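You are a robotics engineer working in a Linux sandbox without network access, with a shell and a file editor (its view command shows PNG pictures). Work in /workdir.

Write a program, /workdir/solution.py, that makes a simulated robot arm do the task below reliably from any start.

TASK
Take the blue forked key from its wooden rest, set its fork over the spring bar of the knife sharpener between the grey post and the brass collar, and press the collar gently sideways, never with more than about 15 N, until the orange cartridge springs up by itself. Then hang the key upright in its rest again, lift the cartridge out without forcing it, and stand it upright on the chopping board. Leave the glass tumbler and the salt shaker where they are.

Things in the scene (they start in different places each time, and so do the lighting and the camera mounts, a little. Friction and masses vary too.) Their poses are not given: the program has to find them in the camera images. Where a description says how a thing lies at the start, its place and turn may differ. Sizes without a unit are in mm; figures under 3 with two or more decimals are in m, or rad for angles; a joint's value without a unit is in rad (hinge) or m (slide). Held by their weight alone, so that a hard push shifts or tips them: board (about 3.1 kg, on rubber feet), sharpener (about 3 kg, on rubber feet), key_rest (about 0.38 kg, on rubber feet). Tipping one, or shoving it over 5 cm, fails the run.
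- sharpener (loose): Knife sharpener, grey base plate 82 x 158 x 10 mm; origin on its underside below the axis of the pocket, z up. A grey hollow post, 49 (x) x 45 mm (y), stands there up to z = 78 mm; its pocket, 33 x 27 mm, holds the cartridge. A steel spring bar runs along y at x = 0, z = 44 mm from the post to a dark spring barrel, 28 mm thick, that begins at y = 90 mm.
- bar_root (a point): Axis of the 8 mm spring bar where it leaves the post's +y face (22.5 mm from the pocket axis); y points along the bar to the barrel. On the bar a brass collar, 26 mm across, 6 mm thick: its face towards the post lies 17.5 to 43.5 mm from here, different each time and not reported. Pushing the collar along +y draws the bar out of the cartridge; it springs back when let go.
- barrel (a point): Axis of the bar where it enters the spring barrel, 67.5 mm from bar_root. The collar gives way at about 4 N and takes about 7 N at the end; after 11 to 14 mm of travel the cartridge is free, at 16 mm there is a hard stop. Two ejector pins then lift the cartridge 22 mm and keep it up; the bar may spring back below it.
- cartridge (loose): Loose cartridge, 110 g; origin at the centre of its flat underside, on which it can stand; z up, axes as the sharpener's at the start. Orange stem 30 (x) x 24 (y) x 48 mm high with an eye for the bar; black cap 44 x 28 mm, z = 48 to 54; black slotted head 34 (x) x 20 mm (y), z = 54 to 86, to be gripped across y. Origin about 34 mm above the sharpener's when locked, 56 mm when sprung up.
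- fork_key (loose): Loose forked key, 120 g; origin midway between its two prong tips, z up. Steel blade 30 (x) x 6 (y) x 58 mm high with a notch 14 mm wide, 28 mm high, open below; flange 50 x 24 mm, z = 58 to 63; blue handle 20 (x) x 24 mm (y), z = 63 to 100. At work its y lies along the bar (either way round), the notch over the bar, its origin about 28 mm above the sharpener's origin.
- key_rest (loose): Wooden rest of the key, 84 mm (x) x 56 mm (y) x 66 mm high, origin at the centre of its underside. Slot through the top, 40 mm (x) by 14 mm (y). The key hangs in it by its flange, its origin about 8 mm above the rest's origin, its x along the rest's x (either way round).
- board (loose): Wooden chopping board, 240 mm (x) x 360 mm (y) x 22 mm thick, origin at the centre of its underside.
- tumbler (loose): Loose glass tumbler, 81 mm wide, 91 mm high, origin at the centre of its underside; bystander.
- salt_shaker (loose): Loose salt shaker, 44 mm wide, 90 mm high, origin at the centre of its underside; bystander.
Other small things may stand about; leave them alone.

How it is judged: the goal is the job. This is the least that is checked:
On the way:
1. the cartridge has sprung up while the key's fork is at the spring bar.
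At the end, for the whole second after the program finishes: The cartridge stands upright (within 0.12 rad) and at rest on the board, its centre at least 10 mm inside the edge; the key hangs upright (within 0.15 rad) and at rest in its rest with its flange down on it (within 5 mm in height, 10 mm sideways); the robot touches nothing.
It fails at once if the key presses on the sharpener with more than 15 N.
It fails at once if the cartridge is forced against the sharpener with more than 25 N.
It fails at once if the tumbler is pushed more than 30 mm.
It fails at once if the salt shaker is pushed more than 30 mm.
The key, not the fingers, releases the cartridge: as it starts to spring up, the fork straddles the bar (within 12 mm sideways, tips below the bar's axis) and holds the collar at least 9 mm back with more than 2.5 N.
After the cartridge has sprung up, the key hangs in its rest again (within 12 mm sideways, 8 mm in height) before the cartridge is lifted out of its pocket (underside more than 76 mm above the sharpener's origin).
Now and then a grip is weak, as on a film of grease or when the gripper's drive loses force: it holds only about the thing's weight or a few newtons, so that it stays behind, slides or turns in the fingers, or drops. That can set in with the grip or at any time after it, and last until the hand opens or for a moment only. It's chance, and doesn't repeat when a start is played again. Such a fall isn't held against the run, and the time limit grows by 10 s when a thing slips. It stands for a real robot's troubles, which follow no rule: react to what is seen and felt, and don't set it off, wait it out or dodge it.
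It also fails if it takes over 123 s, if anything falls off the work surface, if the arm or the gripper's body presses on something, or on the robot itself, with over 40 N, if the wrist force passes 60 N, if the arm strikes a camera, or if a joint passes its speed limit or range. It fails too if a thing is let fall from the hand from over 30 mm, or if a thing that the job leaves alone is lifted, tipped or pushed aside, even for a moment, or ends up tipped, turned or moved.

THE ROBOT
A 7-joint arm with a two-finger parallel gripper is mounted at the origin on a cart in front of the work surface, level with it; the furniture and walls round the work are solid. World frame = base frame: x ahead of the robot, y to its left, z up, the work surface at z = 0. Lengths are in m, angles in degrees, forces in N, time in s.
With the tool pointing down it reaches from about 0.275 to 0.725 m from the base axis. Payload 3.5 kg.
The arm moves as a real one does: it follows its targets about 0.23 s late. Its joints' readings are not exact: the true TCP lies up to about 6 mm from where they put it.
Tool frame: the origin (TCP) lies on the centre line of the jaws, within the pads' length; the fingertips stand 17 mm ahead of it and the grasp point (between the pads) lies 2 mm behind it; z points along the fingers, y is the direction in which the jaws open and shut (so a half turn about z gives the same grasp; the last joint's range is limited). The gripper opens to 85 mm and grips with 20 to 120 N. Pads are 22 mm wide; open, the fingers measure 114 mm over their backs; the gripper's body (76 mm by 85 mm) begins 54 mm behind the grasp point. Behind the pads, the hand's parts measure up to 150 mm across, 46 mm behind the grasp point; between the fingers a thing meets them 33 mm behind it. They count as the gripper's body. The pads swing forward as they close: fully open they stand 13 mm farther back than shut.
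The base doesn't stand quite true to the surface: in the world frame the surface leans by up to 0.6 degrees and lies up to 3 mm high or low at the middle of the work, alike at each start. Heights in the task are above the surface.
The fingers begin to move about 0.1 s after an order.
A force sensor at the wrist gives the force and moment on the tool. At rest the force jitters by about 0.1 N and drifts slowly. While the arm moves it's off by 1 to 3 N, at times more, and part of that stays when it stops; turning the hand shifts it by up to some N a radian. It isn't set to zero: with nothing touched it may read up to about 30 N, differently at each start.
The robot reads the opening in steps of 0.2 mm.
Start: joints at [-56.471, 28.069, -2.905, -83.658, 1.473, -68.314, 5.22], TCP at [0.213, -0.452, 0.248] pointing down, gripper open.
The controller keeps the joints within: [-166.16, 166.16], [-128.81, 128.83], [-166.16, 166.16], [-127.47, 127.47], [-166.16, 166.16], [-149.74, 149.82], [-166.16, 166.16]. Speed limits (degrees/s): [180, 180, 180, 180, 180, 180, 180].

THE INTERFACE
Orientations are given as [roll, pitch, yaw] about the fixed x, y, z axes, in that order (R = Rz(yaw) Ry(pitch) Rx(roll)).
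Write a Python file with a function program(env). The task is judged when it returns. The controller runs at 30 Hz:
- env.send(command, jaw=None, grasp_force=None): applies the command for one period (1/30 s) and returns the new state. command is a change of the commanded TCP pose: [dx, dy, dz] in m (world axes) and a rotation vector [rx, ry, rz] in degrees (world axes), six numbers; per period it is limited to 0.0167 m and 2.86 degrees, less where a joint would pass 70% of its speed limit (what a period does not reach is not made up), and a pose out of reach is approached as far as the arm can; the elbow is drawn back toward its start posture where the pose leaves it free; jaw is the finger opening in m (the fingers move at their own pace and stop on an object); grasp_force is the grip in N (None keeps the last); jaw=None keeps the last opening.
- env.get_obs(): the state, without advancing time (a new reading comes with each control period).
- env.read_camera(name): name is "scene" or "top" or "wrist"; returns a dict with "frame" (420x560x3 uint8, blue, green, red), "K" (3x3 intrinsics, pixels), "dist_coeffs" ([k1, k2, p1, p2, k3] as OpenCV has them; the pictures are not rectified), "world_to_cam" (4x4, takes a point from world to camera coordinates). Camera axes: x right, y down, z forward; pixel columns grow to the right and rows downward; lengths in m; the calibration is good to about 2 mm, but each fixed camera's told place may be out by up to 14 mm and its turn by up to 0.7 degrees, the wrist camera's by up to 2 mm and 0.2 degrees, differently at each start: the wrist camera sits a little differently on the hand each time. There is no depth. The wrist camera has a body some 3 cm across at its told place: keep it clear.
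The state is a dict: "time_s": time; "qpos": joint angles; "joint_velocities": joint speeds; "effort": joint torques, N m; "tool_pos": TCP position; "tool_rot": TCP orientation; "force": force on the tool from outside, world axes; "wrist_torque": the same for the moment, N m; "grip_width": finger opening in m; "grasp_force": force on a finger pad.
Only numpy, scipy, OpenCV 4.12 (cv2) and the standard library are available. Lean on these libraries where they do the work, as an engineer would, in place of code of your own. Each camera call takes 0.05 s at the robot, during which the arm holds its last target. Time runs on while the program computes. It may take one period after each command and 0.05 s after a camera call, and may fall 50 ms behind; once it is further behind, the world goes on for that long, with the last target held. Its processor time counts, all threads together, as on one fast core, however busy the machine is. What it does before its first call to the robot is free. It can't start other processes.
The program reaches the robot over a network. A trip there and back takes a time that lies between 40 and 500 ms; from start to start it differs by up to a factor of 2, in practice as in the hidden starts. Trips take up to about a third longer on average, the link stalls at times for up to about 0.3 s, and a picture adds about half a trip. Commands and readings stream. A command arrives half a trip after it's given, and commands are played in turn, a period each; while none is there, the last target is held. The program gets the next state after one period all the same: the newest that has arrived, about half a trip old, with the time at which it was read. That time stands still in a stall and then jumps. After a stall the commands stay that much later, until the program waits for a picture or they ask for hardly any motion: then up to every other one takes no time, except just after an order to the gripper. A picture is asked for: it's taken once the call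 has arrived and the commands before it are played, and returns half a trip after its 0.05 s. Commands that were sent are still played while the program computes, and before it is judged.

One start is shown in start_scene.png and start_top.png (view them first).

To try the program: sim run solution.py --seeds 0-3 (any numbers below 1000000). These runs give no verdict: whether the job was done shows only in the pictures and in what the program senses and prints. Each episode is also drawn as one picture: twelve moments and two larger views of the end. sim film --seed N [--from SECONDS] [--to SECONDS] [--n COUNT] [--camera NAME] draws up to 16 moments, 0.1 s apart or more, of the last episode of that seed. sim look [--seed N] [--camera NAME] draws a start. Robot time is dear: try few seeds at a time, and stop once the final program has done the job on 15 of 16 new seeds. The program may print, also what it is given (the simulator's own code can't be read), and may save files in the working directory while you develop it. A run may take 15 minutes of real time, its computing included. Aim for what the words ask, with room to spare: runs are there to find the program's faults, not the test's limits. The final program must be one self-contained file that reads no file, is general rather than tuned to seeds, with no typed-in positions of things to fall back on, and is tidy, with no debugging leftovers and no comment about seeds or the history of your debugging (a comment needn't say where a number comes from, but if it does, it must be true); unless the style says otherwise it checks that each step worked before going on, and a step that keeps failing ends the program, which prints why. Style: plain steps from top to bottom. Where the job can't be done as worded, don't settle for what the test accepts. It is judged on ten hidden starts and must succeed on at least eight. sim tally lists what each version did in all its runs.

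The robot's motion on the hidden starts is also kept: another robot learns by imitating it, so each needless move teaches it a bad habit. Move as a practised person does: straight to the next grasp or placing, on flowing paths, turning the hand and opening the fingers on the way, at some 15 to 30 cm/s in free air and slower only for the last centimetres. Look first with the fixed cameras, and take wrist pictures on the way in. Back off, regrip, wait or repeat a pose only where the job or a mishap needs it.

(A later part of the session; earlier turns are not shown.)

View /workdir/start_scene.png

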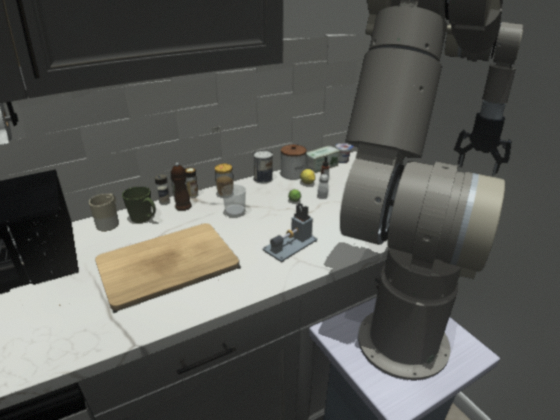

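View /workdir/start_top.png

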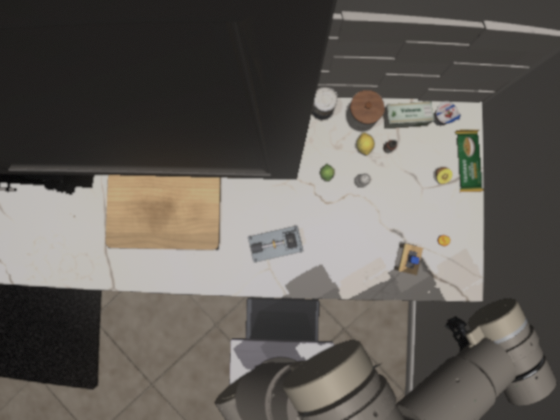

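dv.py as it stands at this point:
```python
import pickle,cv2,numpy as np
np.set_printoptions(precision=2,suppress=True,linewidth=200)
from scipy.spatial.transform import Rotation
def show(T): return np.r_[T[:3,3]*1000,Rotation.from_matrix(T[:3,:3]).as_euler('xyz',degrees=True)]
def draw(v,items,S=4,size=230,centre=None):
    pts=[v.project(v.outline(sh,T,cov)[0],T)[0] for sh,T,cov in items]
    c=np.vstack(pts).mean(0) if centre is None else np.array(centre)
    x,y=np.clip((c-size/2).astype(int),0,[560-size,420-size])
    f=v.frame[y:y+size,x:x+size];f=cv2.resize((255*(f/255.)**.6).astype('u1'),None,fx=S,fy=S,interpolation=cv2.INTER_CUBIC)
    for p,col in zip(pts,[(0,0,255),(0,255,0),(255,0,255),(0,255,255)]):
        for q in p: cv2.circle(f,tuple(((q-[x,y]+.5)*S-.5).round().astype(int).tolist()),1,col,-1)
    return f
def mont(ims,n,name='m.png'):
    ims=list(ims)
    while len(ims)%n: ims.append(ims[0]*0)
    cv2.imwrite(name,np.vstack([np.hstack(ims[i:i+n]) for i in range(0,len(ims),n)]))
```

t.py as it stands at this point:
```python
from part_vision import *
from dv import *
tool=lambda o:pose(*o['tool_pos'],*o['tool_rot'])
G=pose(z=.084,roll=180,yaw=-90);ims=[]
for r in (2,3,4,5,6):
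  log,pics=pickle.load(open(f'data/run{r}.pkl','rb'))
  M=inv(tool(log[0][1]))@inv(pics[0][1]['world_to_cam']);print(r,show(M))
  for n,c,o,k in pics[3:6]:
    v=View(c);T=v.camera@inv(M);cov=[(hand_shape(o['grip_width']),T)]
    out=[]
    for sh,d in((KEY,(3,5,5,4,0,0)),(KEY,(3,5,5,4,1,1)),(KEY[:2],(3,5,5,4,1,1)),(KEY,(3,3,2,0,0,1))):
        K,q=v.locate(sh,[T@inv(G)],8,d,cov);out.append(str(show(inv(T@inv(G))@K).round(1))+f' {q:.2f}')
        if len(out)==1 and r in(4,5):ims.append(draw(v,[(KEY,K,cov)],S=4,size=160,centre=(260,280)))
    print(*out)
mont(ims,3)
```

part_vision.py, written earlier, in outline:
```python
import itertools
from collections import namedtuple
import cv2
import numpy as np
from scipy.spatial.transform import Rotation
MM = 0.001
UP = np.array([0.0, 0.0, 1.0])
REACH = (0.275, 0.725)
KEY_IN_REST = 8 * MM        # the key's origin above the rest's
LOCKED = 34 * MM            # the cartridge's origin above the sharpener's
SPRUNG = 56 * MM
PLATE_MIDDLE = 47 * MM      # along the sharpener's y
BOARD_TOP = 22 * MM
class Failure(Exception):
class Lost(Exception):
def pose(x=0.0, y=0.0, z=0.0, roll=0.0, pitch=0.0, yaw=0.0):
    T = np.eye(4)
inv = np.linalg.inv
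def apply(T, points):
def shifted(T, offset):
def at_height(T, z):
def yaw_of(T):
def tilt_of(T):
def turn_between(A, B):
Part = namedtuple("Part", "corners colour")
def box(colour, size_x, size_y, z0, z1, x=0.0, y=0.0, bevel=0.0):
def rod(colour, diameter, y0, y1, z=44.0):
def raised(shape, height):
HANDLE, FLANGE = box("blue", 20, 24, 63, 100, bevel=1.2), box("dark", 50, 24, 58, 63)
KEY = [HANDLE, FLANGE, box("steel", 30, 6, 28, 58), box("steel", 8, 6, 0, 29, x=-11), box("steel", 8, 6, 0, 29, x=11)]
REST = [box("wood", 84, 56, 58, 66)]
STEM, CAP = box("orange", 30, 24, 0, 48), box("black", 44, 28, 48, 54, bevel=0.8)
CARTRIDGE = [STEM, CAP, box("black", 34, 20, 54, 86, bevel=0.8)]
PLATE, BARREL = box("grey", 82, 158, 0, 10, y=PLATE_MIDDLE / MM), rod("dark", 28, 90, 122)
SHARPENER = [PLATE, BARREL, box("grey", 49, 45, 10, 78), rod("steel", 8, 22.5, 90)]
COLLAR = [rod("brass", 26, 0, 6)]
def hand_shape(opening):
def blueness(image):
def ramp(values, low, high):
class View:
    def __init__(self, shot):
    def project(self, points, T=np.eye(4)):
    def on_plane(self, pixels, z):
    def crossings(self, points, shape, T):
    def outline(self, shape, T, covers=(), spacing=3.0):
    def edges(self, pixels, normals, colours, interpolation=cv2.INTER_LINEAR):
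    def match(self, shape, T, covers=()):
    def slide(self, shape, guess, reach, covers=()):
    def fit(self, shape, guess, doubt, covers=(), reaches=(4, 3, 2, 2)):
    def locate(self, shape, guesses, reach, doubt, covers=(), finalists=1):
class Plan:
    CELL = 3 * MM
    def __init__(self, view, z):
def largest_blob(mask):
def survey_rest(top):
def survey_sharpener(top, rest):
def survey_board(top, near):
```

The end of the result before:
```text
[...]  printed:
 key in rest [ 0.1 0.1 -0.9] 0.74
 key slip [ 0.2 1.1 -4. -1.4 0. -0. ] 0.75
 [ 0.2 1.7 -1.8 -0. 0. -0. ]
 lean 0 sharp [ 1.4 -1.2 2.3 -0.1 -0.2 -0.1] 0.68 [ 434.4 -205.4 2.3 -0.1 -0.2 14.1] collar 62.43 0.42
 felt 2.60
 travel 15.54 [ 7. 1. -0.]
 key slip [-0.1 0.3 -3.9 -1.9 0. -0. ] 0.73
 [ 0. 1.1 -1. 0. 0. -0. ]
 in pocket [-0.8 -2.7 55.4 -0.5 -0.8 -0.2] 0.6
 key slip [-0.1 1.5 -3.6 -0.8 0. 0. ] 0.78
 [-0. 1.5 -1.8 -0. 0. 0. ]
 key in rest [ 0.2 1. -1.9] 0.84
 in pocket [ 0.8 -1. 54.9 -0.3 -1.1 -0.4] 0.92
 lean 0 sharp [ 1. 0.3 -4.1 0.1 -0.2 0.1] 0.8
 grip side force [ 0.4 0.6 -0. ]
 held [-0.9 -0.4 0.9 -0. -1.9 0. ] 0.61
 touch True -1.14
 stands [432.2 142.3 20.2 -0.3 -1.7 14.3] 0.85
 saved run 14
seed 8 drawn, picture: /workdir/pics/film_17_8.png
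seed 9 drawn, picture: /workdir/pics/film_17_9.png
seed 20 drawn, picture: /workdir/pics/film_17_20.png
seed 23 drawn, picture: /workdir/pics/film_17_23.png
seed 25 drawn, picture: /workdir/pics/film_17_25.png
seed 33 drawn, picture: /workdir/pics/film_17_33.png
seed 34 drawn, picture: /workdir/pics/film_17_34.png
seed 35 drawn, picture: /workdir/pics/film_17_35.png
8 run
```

```bash
cd /workdir; cat > t.py <<'E'
from dv import *
ims=[]
for r,a in((7,4.2),(11,4.5)):
  log,pics=pickle.load(open(f'data/run{r}.pkl','rb'))
  ims+=[cv2.resize((255*(c['frame'][40:380,110:410]/255.)**.7).astype('u1'),None,fx=2,fy=2,interpolation=cv2.INTER_CUBIC) for n,c,o,k in pics[2:]]
  for c,o,j in log[::4]:
    if o['time_s']>a: print(round(o['time_s'],2),(c+[.213,-.452,.248])*1000,o['tool_pos']*1000,o['tool_rot'],o['force'],o['wrist_torque'],round(o['grip_width']*1000,1),round(o['grasp_force']))
  print()
mont(ims,3)
E
python3 t.py
```

View /workdir/m.png

View /workdir/pics/film_17_8.png

```text
4.33 [ 448.99 -359.29   99.86] [ 447.21 -352.65  155.46] [-179.92   -0.03  -98.51] [-25.01  12.75  -2.68] [-0.01 -0.02  0.26] 50.0 0
4.47 [ 448.99 -359.29   95.45] [ 447.77 -356.15  138.98] [179.97   0.02 -98.03] [-24.9   12.88  -2.46] [-0.04 -0.02  0.26] 50.0 0
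4.6 [ 448.99 -359.29   95.28] [ 448.2  -358.37  125.21] [179.92   0.04 -97.74] [-24.51  13.23  -3.11] [-0.04 -0.02  0.27] 50.0 0
4.75 [ 448.99 -359.29   95.28] [ 448.75 -359.38  112.26] [179.97   0.02 -97.57] [-24.67  13.24  -2.34] [-0.03 -0.03  0.27] 50.0 0
4.88 [ 448.99 -359.29   95.28] [ 448.78 -359.41  102.67] [179.96   0.03 -97.5 ] [-25.1   13.24  -2.51] [-0.04 -0.02  0.28] 50.0 0
4.97 [ 448.99 -359.29   95.28] [ 448.69 -359.37   98.7 ] [179.95   0.04 -97.46] [-24.71  13.35  -2.85] [-0.02 -0.03  0.27] 50.0 0
5.14 [ 448.99 -359.29   95.28] [ 449.05 -359.79   96.69] [-179.98   -0.01  -97.47] [-24.77  13.02  -2.72] [-0.04 -0.02  0.27] 47.6 0
5.26 [ 448.99 -359.29   95.28] [ 449.06 -359.81   96.18] [-179.97   -0.02  -97.48] [-24.78  13.01  -2.76] [-0.03 -0.04  0.28] 30.5 0
5.41 [ 448.99 -359.29   95.28] [ 448.73 -360.18   95.87] [-180.     -0.04  -97.5 ] [-26.21  13.55   6.81] [0.08 0.03 0.26] 19.1 71
5.53 [ 448.99 -359.29   97.23] [ 448.74 -360.19   95.9 ] [179.99  -0.04 -97.5 ] [-26.68  14.05   5.42] [0.18 0.2  0.28] 19.1 70
5.67 [ 448.99 -359.29  113.39] [ 448.77 -359.84   94.91] [179.96   0.01 -97.5 ] [-24.83  12.77  -1.63] [-0.12 -0.05  0.28] 19.8 14
5.78 [ 448.99 -359.29  137.28] [ 448.79 -359.54   94.64] [179.95   0.03 -97.51] [-24.55  12.76  -1.33] [-0.14 -0.14  0.27] 19.9 12
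5.94 [ 449.01 -359.    161.4 ] [ 448.61 -359.25   94.61] [179.92   0.06 -97.5 ] [-24.97  13.14  -4.05] [-0.06 -0.06  0.29] 19.9 12
6.05 [ 449.45 -352.48  188.1 ] [ 448.51 -359.21   96.57] [179.94   0.06 -97.5 ] [-24.36  12.54  -4.11] [-0.07 -0.15  0.26] 19.9 11
6.2 [ 450.41 -338.33  217.41] [ 447.15 -358.46  110.36] [179.74   0.14 -97.51] [-25.11  13.15  -3.65] [-0.01  0.12  0.26] 19.9 7
6.33 [ 451.91 -316.26  235.29] [ 448.71 -359.76  131.17] [179.99  -0.   -97.51] [-24.39  12.72  -3.37] [-0.04 -0.01  0.26] 16.9 0
6.47 [ 452.42 -308.7   234.38] [ 448.75 -359.09  157.47] [-179.98   -0.02  -97.64] [-24.76  12.93  -3.24] [-0.06 -0.02  0.27] 0.0 0
6.59 [ 452.42 -308.7   223.31] [ 448.01 -355.35  180.12] [179.99  -0.03 -98.14] [-25.09  11.48  -2.8 ] [-0.08  0.01  0.26] 0.0 0
6.74 [ 452.42 -308.7   220.  ] [ 450.12 -342.03  211.16] [-179.88   -0.1   -98.84] [-23.55  12.58  -1.78] [-0.06 -0.04  0.23] 0.0 0
6.86 [ 452.42 -308.7   220.  ] [ 453.21 -327.22  229.13] [-179.59   -0.26  -99.6 ] [-24.76  13.83  -1.62] [-0.   -0.04  0.23] 3.5 0
7.01 [ 452.42 -308.7   220.  ] [ 452.83 -314.2   233.24] [-179.79   -0.12 -100.2 ] [-25.36  13.44  -1.66] [ 0.03 -0.01  0.2 ] 25.7 0
7.06 [ 452.42 -308.7   220.  ] [ 452.16 -312.36  230.63] [-179.92   -0.06 -100.35] [-24.59  13.36  -2.89] [ 0.01 -0.02  0.21] 33.2 0
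7.06 [ 452.42 -308.7   220.  ] [ 452.16 -312.36  230.63] [-179.92   -0.06 -100.35] [-24.59  13.36  -2.89] [ 0.01 -0.02  0.21] 33.2 0
7.37 [ 452.42 -308.7   220.  ] [ 451.87 -309.77  221.1 ] [ 179.97   -0.   -100.63] [-24.58  12.78  -2.72] [-0.02 -0.02  0.2 ] 77.9 0
7.54 [ 452.42 -308.7   220.  ] [ 451.87 -309.66  220.6 ] [ 180.     -0.01 -100.67] [-24.67  12.87  -2.78] [-0.02 -0.02  0.21] 85.0 0

4.56 [ 429.22 -388.2    93.56] [ 428.75 -387.93  118.2 ] [ 179.93    0.04 -101.45] [-1.97  3.97 15.36] [ 0.18 -0.2   0.06] 50.0 0
4.69 [ 429.22 -388.2    93.56] [ 429.15 -388.45  107.33] [ 179.99    0.01 -101.39] [-1.75  3.66 15.42] [ 0.19 -0.2   0.08] 50.0 0
4.83 [ 429.22 -388.2    93.56] [ 428.97 -388.29   98.43] [ 179.95    0.03 -101.41] [-1.76  3.98 15.08] [ 0.2  -0.18  0.08] 50.0 0
4.93 [ 429.22 -388.2    93.56] [ 429.05 -388.44   95.81] [ 179.97    0.02 -101.42] [-2.04  3.63 15.42] [ 0.2  -0.19  0.08] 50.0 0
5.09 [ 429.22 -388.2    93.56] [ 429.31 -388.78   94.75] [-179.97   -0.02 -101.43] [-2.03  3.52 15.5 ] [ 0.19 -0.21  0.07] 39.2 0
5.21 [ 429.22 -388.2    93.56] [ 428.85 -388.62   94.14] [ 179.97   -0.   -101.43] [-4.31  3.93 16.78] [0.26 0.17 0.05] 21.7 1
5.37 [ 429.22 -388.2    93.68] [ 429.36 -389.12   94.27] [-179.97   -0.05 -101.41] [-3.06  5.22 27.06] [ 0.55 -0.24  0.09] 19.1 70
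5.47 [ 429.22 -388.2   101.52] [ 429.38 -389.16   94.22] [-179.99   -0.05 -101.41] [-2.96  6.26 31.39] [ 0.75 -0.26  0.08] 19.1 70
5.6 [ 429.22 -388.2   123.56] [ 429.38 -389.16   94.23] [-179.99   -0.05 -101.4 ] [-3.06  6.26 31.18] [ 0.73 -0.25  0.1 ] 19.1 70
5.77 [ 429.22 -388.2   147.56] [ 429.37 -389.14   94.26] [-179.99   -0.05 -101.41] [-3.04  5.52 27.73] [ 0.6  -0.22  0.09] 19.1 70
5.88 [ 429.34 -386.4   172.31] [ 428.32 -387.82   95.41] [ 179.83    0.11 -101.43] [-2.34  3.54 12.63] [ 0.17 -0.2   0.08] 19.1 68
6.03 [ 430.07 -375.75  200.72] [ 427.43 -387.21  112.44] [ 179.7     0.16 -101.43] [-1.97  3.13 13.13] [ 0.19 -0.19  0.07] 19.1 68
6.15 [ 431.19 -359.47  227.78] [ 428.98 -388.69  133.16] [ 179.98   -0.   -101.44] [-1.59  3.22 13.73] [ 0.17 -0.21  0.06] 19.1 68
6.29 [ 433.08 -331.91  236.88] [ 428.75 -387.62  157.91] [ 179.96    0.01 -101.4 ] [-2.01  3.23 13.53] [ 0.17 -0.19  0.07] 19.1 68
6.43 [ 435.35 -298.73  237.  ] [ 428.1  -381.83  185.97] [ 179.94   -0.   -101.13] [-2.39  2.68 13.83] [ 0.13 -0.17  0.07] 19.1 68
6.57 [ 437.63 -265.48  237.  ] [ 429.7  -369.13  213.46] [-179.92   -0.08 -100.33] [-2.32  3.17 14.25] [ 0.18 -0.12  0.07] 19.1 68
6.68 [ 439.91 -232.22  237.  ] [ 433.6  -351.55  230.44] [-179.58   -0.27  -99.07] [-1.66  2.75 14.1 ] [ 0.12 -0.2   0.07] 19.1 68
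6.83 [ 442.19 -198.96  237.  ] [ 434.89 -319.51  236.9 ] [-179.86   -0.18  -97.07] [-2.1   2.93 14.19] [ 0.19 -0.16  0.04] 19.1 68
6.92 [ 444.47 -165.71  237.  ] [ 436.72 -295.39  238.51] [-179.87   -0.17  -95.57] [-1.68  3.3  14.81] [ 0.2  -0.18  0.05] 19.1 68
7.09 [ 446.75 -132.45  237.  ] [ 439.77 -254.19  239.54] [-179.86   -0.17  -93.01] [-1.84  3.25 13.94] [ 0.23 -0.16  0.05] 19.1 68
7.23 [449.03 -99.2  237.  ] [ 442.31 -218.94  239.82] [-179.84   -0.17  -90.82] [-2.27  2.5  13.24] [ 0.24 -0.15  0.05] 19.1 68
7.37 [451.3  -65.94 237.  ] [ 444.65 -185.7   239.95] [-179.82   -0.16  -88.78] [-1.78  2.38 12.89] [ 0.25 -0.15  0.04] 19.1 68
7.47 [453.58 -32.69 237.  ] [ 446.12 -159.18  240.09] [-179.8    -0.15  -87.23] [-1.93  2.98 15.16] [ 0.23 -0.13  0.04] 19.1 68
7.63 [455.83   0.08 237.  ] [ 448.89 -119.48  240.08] [-179.76   -0.07  -84.85] [-1.62  2.77 13.04] [ 0.24 -0.14  0.04] 19.1 68
7.76 [457.19  19.88 237.  ] [451.13 -88.4  240.12] [-179.75   -0.07  -82.92] [-1.14  3.19 14.3 ] [ 0.23 -0.13  0.03] 19.1 68
7.89 [457.32  21.77 237.  ] [453.51 -55.21 240.15] [-179.74   -0.07  -80.85] [-1.15  2.09 13.66] [ 0.25 -0.12  0.05] 19.1 68
8.03 [457.32  21.77 237.  ] [455.87 -22.32 240.17] [-179.73   -0.05  -78.78] [-1.02  2.85 13.87] [ 0.3  -0.11  0.03] 19.1 68
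8.16 [457.32  21.77 237.  ] [457.45   3.98 240.02] [-179.7    -0.01  -77.06] [-1.08  2.63 13.76] [ 0.37 -0.11  0.03] 19.1 68
8.94 [457.17  19.56 238.58] [457.37  21.19 237.34] [-179.97   -0.01  -76.01] [-0.98  1.94 14.12] [ 0.27 -0.1   0.01] 19.1 68
9.07 [455.91   0.97 250.47] [457.36  21.31 237.31] [-179.97   -0.    -76.  ] [-0.75  1.91 14.09] [ 0.27 -0.11  0.03] 19.1 68
9.2 [453.84 -29.69 258.12] [457.22  21.3  237.31] [-180.     -0.    -75.99] [-0.85  1.85 14.03] [ 0.25 -0.09  0.02] 19.1 68
9.32 [451.61 -62.86 258.39] [456.87  20.12 238.11] [179.93  -0.04 -76.03] [-0.63  2.3  14.03] [ 0.3  -0.1   0.03] 19.1 68
9.44 [449.36 -96.11 258.39] [455.77  12.12 242.8 ] [179.69  -0.23 -76.53] [-0.99  3.01 12.31] [ 0.36 -0.11  0.04] 19.1 68
9.6 [ 447.12 -129.37  258.39] [455.61 -16.33 254.18] [179.83  -1.26 -78.33] [-0.72  2.88 15.4 ] [ 0.32 -0.13  0.03] 19.1 68
9.74 [ 444.87 -162.63  258.39] [453.43 -49.17 258.51] [179.77  -2.38 -80.42] [-1.15  3.   15.26] [ 0.31 -0.12  0.04] 19.1 68
9.85 [ 442.63 -195.89  258.39] [450.94 -75.47 258.84] [179.49  -3.25 -82.06] [-0.98  2.51 14.12] [ 0.33 -0.13  0.04] 19.1 68
9.97 [ 440.38 -229.15  258.39] [ 448.63 -106.16  258.65] [179.3   -4.28 -83.97] [-1.5   2.14 14.02] [ 0.34 -0.15  0.04] 19.1 68
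10.14 [ 438.14 -262.4   258.39] [ 445.78 -147.47  258.73] [179.2   -5.7  -86.55] [-1.06  3.39 14.85] [ 0.36 -0.14  0.02] 19.1 68
10.26 [ 435.9  -295.66  258.39] [ 443.77 -176.41  258.68] [179.17  -6.69 -88.35] [-0.73  3.27 14.32] [ 0.37 -0.17  0.05] 19.1 68
10.39 [ 433.66 -328.83  258.26] [ 441.47 -209.51  258.58] [179.16  -7.83 -90.42] [-1.24  4.52 14.44] [ 0.41 -0.19  0.04] 19.1 68
10.49 [ 431.84 -355.76  248.81] [ 439.76 -234.34  258.48] [179.19  -8.68 -91.97] [-2.51  3.43 13.64] [ 0.41 -0.17  0.06] 19.1 68
10.64 [ 430.86 -370.32  220.91] [ 437.18 -271.6   258.32] [179.27  -9.95 -94.31] [-1.68  3.67 14.74] [ 0.42 -0.21  0.07] 19.1 68
10.81 [ 430.11 -381.44  193.62] [ 434.41 -311.99  257.89] [179.42 -11.34 -96.86] [-2.01  3.51 14.68] [ 0.43 -0.21  0.07] 19.1 68
10.93 [ 429.87 -384.93  185.05] [ 433.02 -337.92  253.79] [179.68 -12.26 -98.52] [-2.83  3.26 15.23] [ 0.38 -0.21  0.08] 19.1 68
11.68 [ 429.86 -385.04  184.6 ] [ 430.36 -385.12  186.49] [-179.91  -13.9  -101.4 ] [-1.74  3.89 14.4 ] [ 0.49 -0.25  0.08] 19.1 68
11.83 [ 429.62 -386.23  178.05] [ 430.08 -385.26  185.77] [-179.94  -13.9  -101.42] [-1.88  3.88 14.52] [ 0.49 -0.23  0.07] 19.1 68
11.97 [ 429.2  -388.3   165.27] [ 429.93 -385.34  185.5 ] [-179.96  -13.9  -101.43] [-1.83  3.98 14.43] [ 0.5  -0.26  0.07] 19.1 68
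12.11 [ 429.06 -388.98  152.  ] [ 428.9  -386.25  185.  ] [ 179.96  -13.73 -101.33] [-1.68  4.03 15.37] [ 0.42 -0.26  0.07] 19.1 68
12.22 [ 429.06 -388.99  138.66] [ 428.15 -384.72  179.97] [ 179.69  -11.25 -101.18] [-1.63  5.15 14.37] [ 0.52 -0.25  0.06] 19.1 68
12.37 [ 429.06 -388.99  125.33] [ 427.39 -388.49  170.24] [ 179.68   -5.95 -101.54] [-2.01  3.58 14.83] [ 0.32 -0.22  0.07] 19.1 68
12.47 [ 429.06 -388.99  112.03] [ 426.34 -391.55  161.36] [ 179.75   -2.99 -101.78] [-1.51  3.05 15.02] [ 0.2  -0.21  0.06] 19.1 68
```

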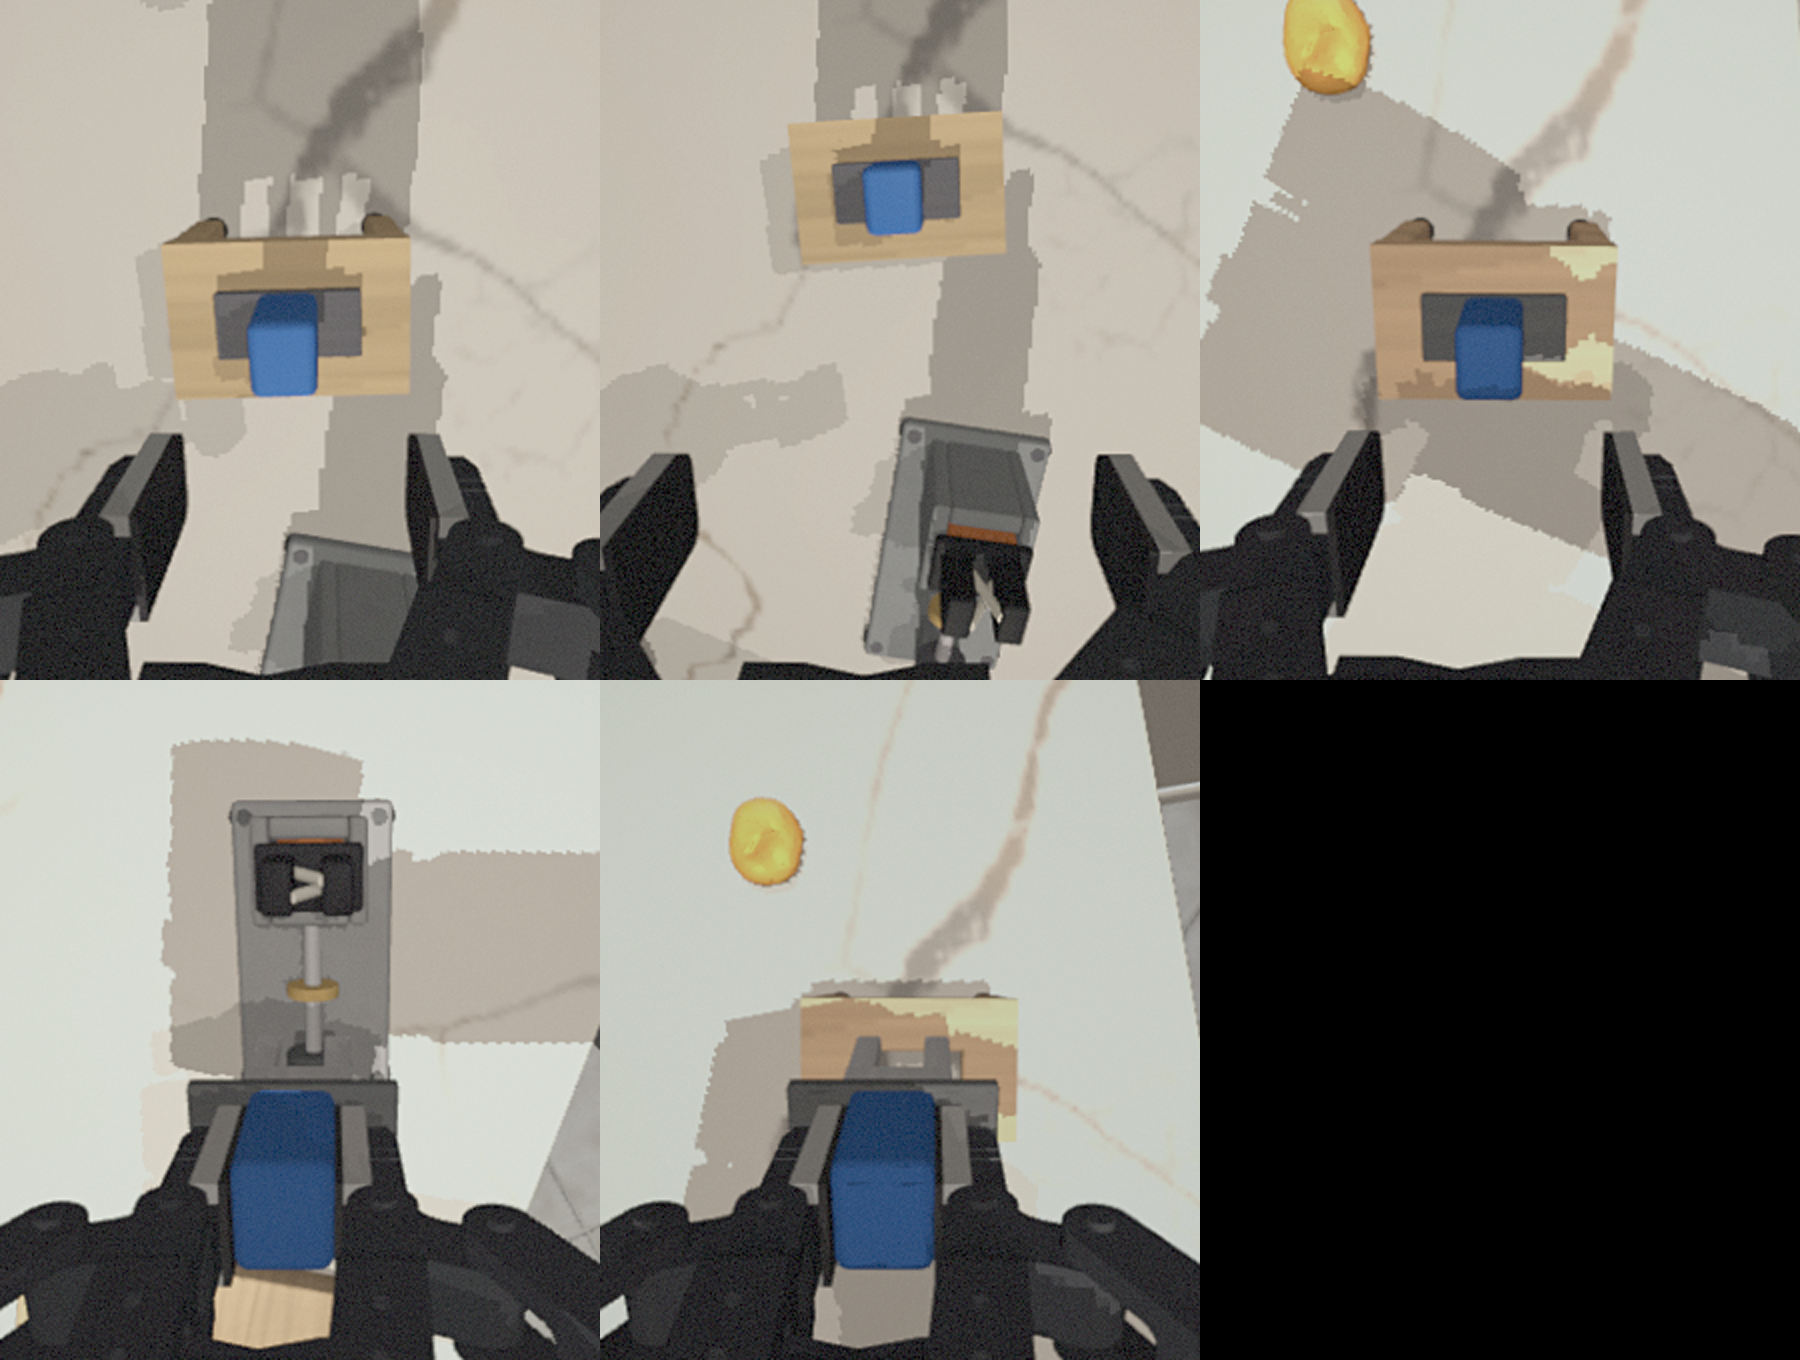

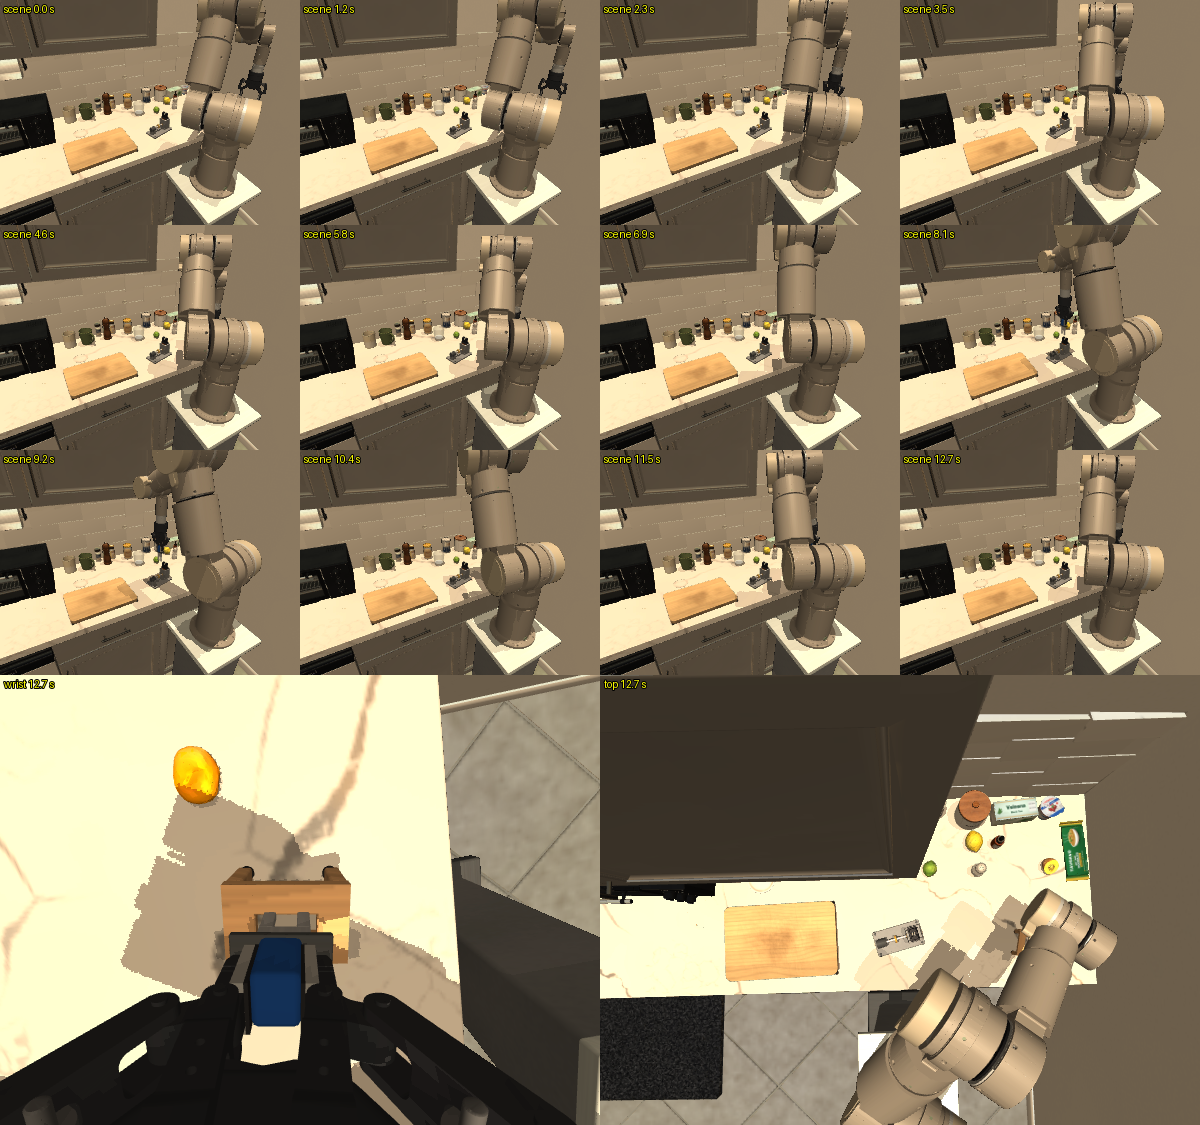

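```bash
cd /workdir; cat > t.py <<'E'
from part_vision import *
from dv import *
tool=lambda o:pose(*o['tool_pos'],*o['tool_rot'])
for r in (2,3,4,5,6,8,9,10,11,12,13,14):
  G=pose(z=.084 if r<7 else .087,roll=180,yaw=-90)
  log,pics=pickle.load(open(f'data/run{r}.pkl','rb'))
  M=inv(tool(log[0][1]))@inv(pics[0][1]['world_to_cam'])
  Q=np.array([o['qpos'] for c,o,j in log]);print(r,Q.min(0).round(),Q.max(0).round())
  for n,c,o,k in pics[3:5]:
    v=View(c);T=v.camera@inv(M);cov=[(hand_shape(o['grip_width']),T)];out=[]
    for p in (-24,-12,-6,0,6,12,24):
        K,q=v.locate(KEY[:2],[T@pose(z=dz,pitch=p)@inv(G) for dz in(-.004,0,.005)],16,(3,5,5,0,0,0),cov,2)
        out.append(f'{q:.2f}/{v.match(KEY,K,cov):.2f}')
    K,q=v.locate(KEY[:2],[T@pose(z=dz,pitch=p)@inv(G) for dz in(0,.007,.014) for p in range(-32,33,8)],16,(3,5,5,4,0,0),cov,4)
    print('   ',*out,show(inv(T@inv(G))@K).round(1),round(q,2))
  v=View(pics[2][1]);cov=[(hand_shape(.05),v.camera@inv(M))];r0=survey_rest(View(pics[1][1]))
  R,q=v.locate(REST+raised(KEY[:2],.008),[r0],60,(10,10,6,.2,.2,5),cov)
  print('    rest',[(t,round(f[0][2,3]*1000,1),round(f[1],2)) for t in (6,8,10,12) for f in [v.fit([box('wood',84,56,66-t,66)],R,(5,5,5,.2,.2,2),cov+[(KEY,R@pose(z=.008))])]])
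E
python3 t.py | sed 's/np.float64//g'
```

```text
2 [-56.  28.  -3. -95. -11. -85. -16.] [ 38.  60.  15. -43.   3. -50.  76.]
    0.56/0.56 0.60/0.55 0.69/0.60 0.93/0.74 0.77/0.60 0.68/0.53 0.58/0.43 [ 0.9 -0.  -1.2 -1.7  0.  -0. ] 0.93
    0.59/0.59 0.54/0.54 0.69/0.61 0.93/0.76 0.81/0.63 0.68/0.52 0.59/0.42 [ 0.8 -0.2 -0.8 -1.7  0.  -0. ] 0.92
    rest [(6, (5.4), 0.73), (8, (5.6), 0.71), (10, (5.3), 0.72), (12, (5.0), 0.72)]
3 [ -56.   23.   -6. -102.   -5.  -77.    5.] [ 28.  54.  10. -58.   5. -44. 106.]
    0.47/0.47 0.64/0.64 0.68/0.63 0.88/0.82 0.74/0.63 0.60/0.49 0.53/0.42 [ 0.7 -0.2 -2.6 -1.9  0.   0. ] 0.86
    0.47/0.47 0.67/0.67 0.68/0.62 0.90/0.84 0.73/0.64 0.63/0.52 0.54/0.38 [ 0.6 -0.5 -2.4 -2.   0.   0. ] 0.87
    rest [(6, (1.8), 0.94), (8, (3.3), 0.92), (10, (3.3), 0.92), (12, (2.9), 0.9)]
4 [ -56.   22.   -9. -114.   -7.  -85.  -45.] [ 34.  56.  22. -47.  13. -14.  52.]
    0.57/0.57 0.74/0.71 0.90/0.75 0.89/0.83 0.87/0.74 0.72/0.55 0.59/0.41 [ 2.5  7.3 -0.5  4.   0.  -0. ] 0.91
    0.46/0.46 0.74/0.73 0.85/0.71 0.88/0.75 0.87/0.68 0.72/0.50 0.59/0.38 [ 2.5  6.8 -1.1  3.5  0.  -0. ] 0.92
    rest [(6, (4.8), 0.94), (8, (4.7), 0.94), (10, (4.6), 0.94), (12, (4.6), 0.94)]
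5 [ -56.   28.  -23. -106.   -5.  -73.   -7.] [ 60.  50.  10. -65.   8. -20.  85.]
    0.57/0.57 0.70/0.68 0.73/0.61 0.89/0.82 0.78/0.69 0.68/0.60 0.56/0.45 [ 0.4  0.1 -3.4 -2.6  0.   0. ] 0.88
    0.59/0.59 0.72/0.70 0.78/0.67 0.92/0.82 0.81/0.68 0.69/0.54 0.59/0.44 [ 0.4 -0.4 -3.4 -2.9  0.  -0. ] 0.9
    rest [(6, (2.7), 0.94), (8, (1.0), 0.87), (10, (-1.3), 0.77), (12, (4.8), 0.84)]
6 [ -56.   28.  -31. -108.  -11.  -76.    5.] [ 59.  54.  11. -58.   4. -15. 104.]
    0.56/0.56 0.67/0.65 0.74/0.65 0.91/0.84 0.88/0.73 0.69/0.56 0.60/0.46 [ 1.3  2.4 -1.5  0.2  0.   0. ] 0.92
    0.57/0.57 0.67/0.65 0.76/0.65 0.93/0.80 0.87/0.69 0.66/0.49 0.60/0.44 [ 1.3  1.8 -1.9 -0.3  0.   0. ] 0.92
    rest [(6, (-3.4), 0.78), (8, (-3.9), 0.8), (10, (-4.4), 0.8), (12, (-4.7), 0.79)]
8 [ -56.   24.  -10. -102.   -6.  -69.    0.] [ 30.  43.  11. -81.   8. -42.  96.]
    0.43/0.43 0.67/0.67 0.77/0.67 0.89/0.84 0.80/0.69 0.65/0.49 0.57/0.36 [ 0.9 -0.7 -3.2 -1.8  0.   0. ] 0.89
    0.40/0.40 0.67/0.67 0.80/0.69 0.82/0.72 0.74/0.60 0.61/0.45 0.49/0.31 [ 0.9 -1.9 -3.8 -2.8  0.   0. ] 0.79
    rest [(6, (3.3), 0.87), (8, (3.2), 0.89), (10, (2.7), 0.88), (12, (2.3), 0.87)]
9 [ -56.   27.  -12. -101.  -10.  -78.  -14.] [ 43.  55.  13. -54.   4. -31.  79.]
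    0.40/0.40 0.58/0.55 0.69/0.65 0.90/0.79 0.87/0.76 0.80/0.65 0.55/0.43 [ 2.4  1.3 -1.3 -0.9  0.   0. ] 0.91
    0.50/0.50 0.62/0.63 0.66/0.61 0.92/0.72 0.88/0.65 0.80/0.59 0.61/0.42 [ 2.4  0.3 -2.3 -2.   0.   0. ] 0.9
    rest [(6, (2.6), 0.91), (8, (2.0), 0.89), (10, (-0.4), 0.79), (12, (4.2), 0.86)]
10 [ -56.   22.  -14. -107.  -11.  -78.    5.] [ 46.  55.   7. -54.   4. -28. 113.]
    0.41/0.41 0.71/0.71 0.85/0.72 0.90/0.78 0.83/0.70 0.71/0.54 0.60/0.44 [ 1.  -0.9 -5.2 -3.2  0.   0. ] 0.87
    0.40/0.40 0.72/0.69 0.83/0.73 0.84/0.76 0.76/0.65 0.64/0.50 0.55/0.39 [ 1.   5.7 -0.7  3.3  0.  -0. ] 0.88
    rest [(6, (2.3), 0.93), (8, (2.3), 0.93), (10, (3.6), 0.92), (12, (3.3), 0.91)]
11 [-56.  21. -10. -95.  -8. -70.   5.] [  9.  48.   2. -73.   3. -54.  86.]
    0.39/0.39 0.67/0.67 0.79/0.67 0.84/0.67 0.81/0.58 0.67/0.50 0.60/0.40 [1.8 0.8 1.3 0.2 0.  0. ] 0.84
    0.46/0.46 0.68/0.68 0.83/0.69 0.89/0.82 0.85/0.69 0.71/0.55 0.62/0.38 [ 1.8 -0.3 -1.1 -1.7  0.  -0. ] 0.89
    rest [(6, (2.5), 0.92), (8, (3.9), 0.84), (10, (3.6), 0.83), (12, (3.4), 0.81)]
12 [ -56.   21.   -7. -103.   -5.  -78.    0.] [ 42.  53.  11. -58.   5. -45.  96.]
    0.39/0.39 0.72/0.71 0.85/0.73 0.88/0.75 0.85/0.71 0.70/0.54 0.58/0.46 [ 1.9 -1.4 -4.8 -4.1  0.   0. ] 0.86
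    0.39/0.39 0.71/0.70 0.83/0.70 0.88/0.71 0.84/0.63 0.71/0.52 0.57/0.41 [ 1.9 -2.  -4.8 -4.5  0.   0. ] 0.86
    rest [(6, (4.4), 0.83), (8, (4.1), 0.84), (10, (3.7), 0.84), (12, (3.4), 0.82)]
13 [ -56.   18.   -7. -104.  -12.  -88.  -27.] [ 48.  62.  16. -35.   9. -37.  79.]
    0.50/0.50 0.69/0.68 0.73/0.65 0.88/0.81 0.72/0.65 0.62/0.53 0.53/0.44 [ 0.5 -0.7 -4.1 -1.6  0.  -0. ] 0.88
    0.54/0.54 0.75/0.72 0.77/0.67 0.92/0.80 0.77/0.62 0.67/0.51 0.56/0.40 [ 0.5 -1.2 -3.9 -1.9  0.  -0. ] 0.91
    rest [(6, (2.6), 0.93), (8, (3.0), 0.91), (10, (2.8), 0.89), (12, (2.6), 0.88)]
14 [ -56.   21.   -8. -104.   -6.  -74.  -32.] [ 29.  50.  13. -65.   6. -42.  92.]
    0.54/0.54 0.56/0.53 0.60/0.57 0.80/0.73 0.75/0.68 0.63/0.49 0.55/0.41 [ 0.3  0.3 -5.1 -2.5  0.  -0. ] 0.83
    0.54/0.54 0.58/0.59 0.59/0.50 0.79/0.71 0.78/0.66 0.65/0.51 0.56/0.38 [ 0.3 -0.6 -4.9 -3.1  0.   0. ] 0.82
    rest [(6, (2.6), 0.94), (8, (2.5), 0.95), (10, (2.3), 0.95), (12, (3.0), 0.95)]
```

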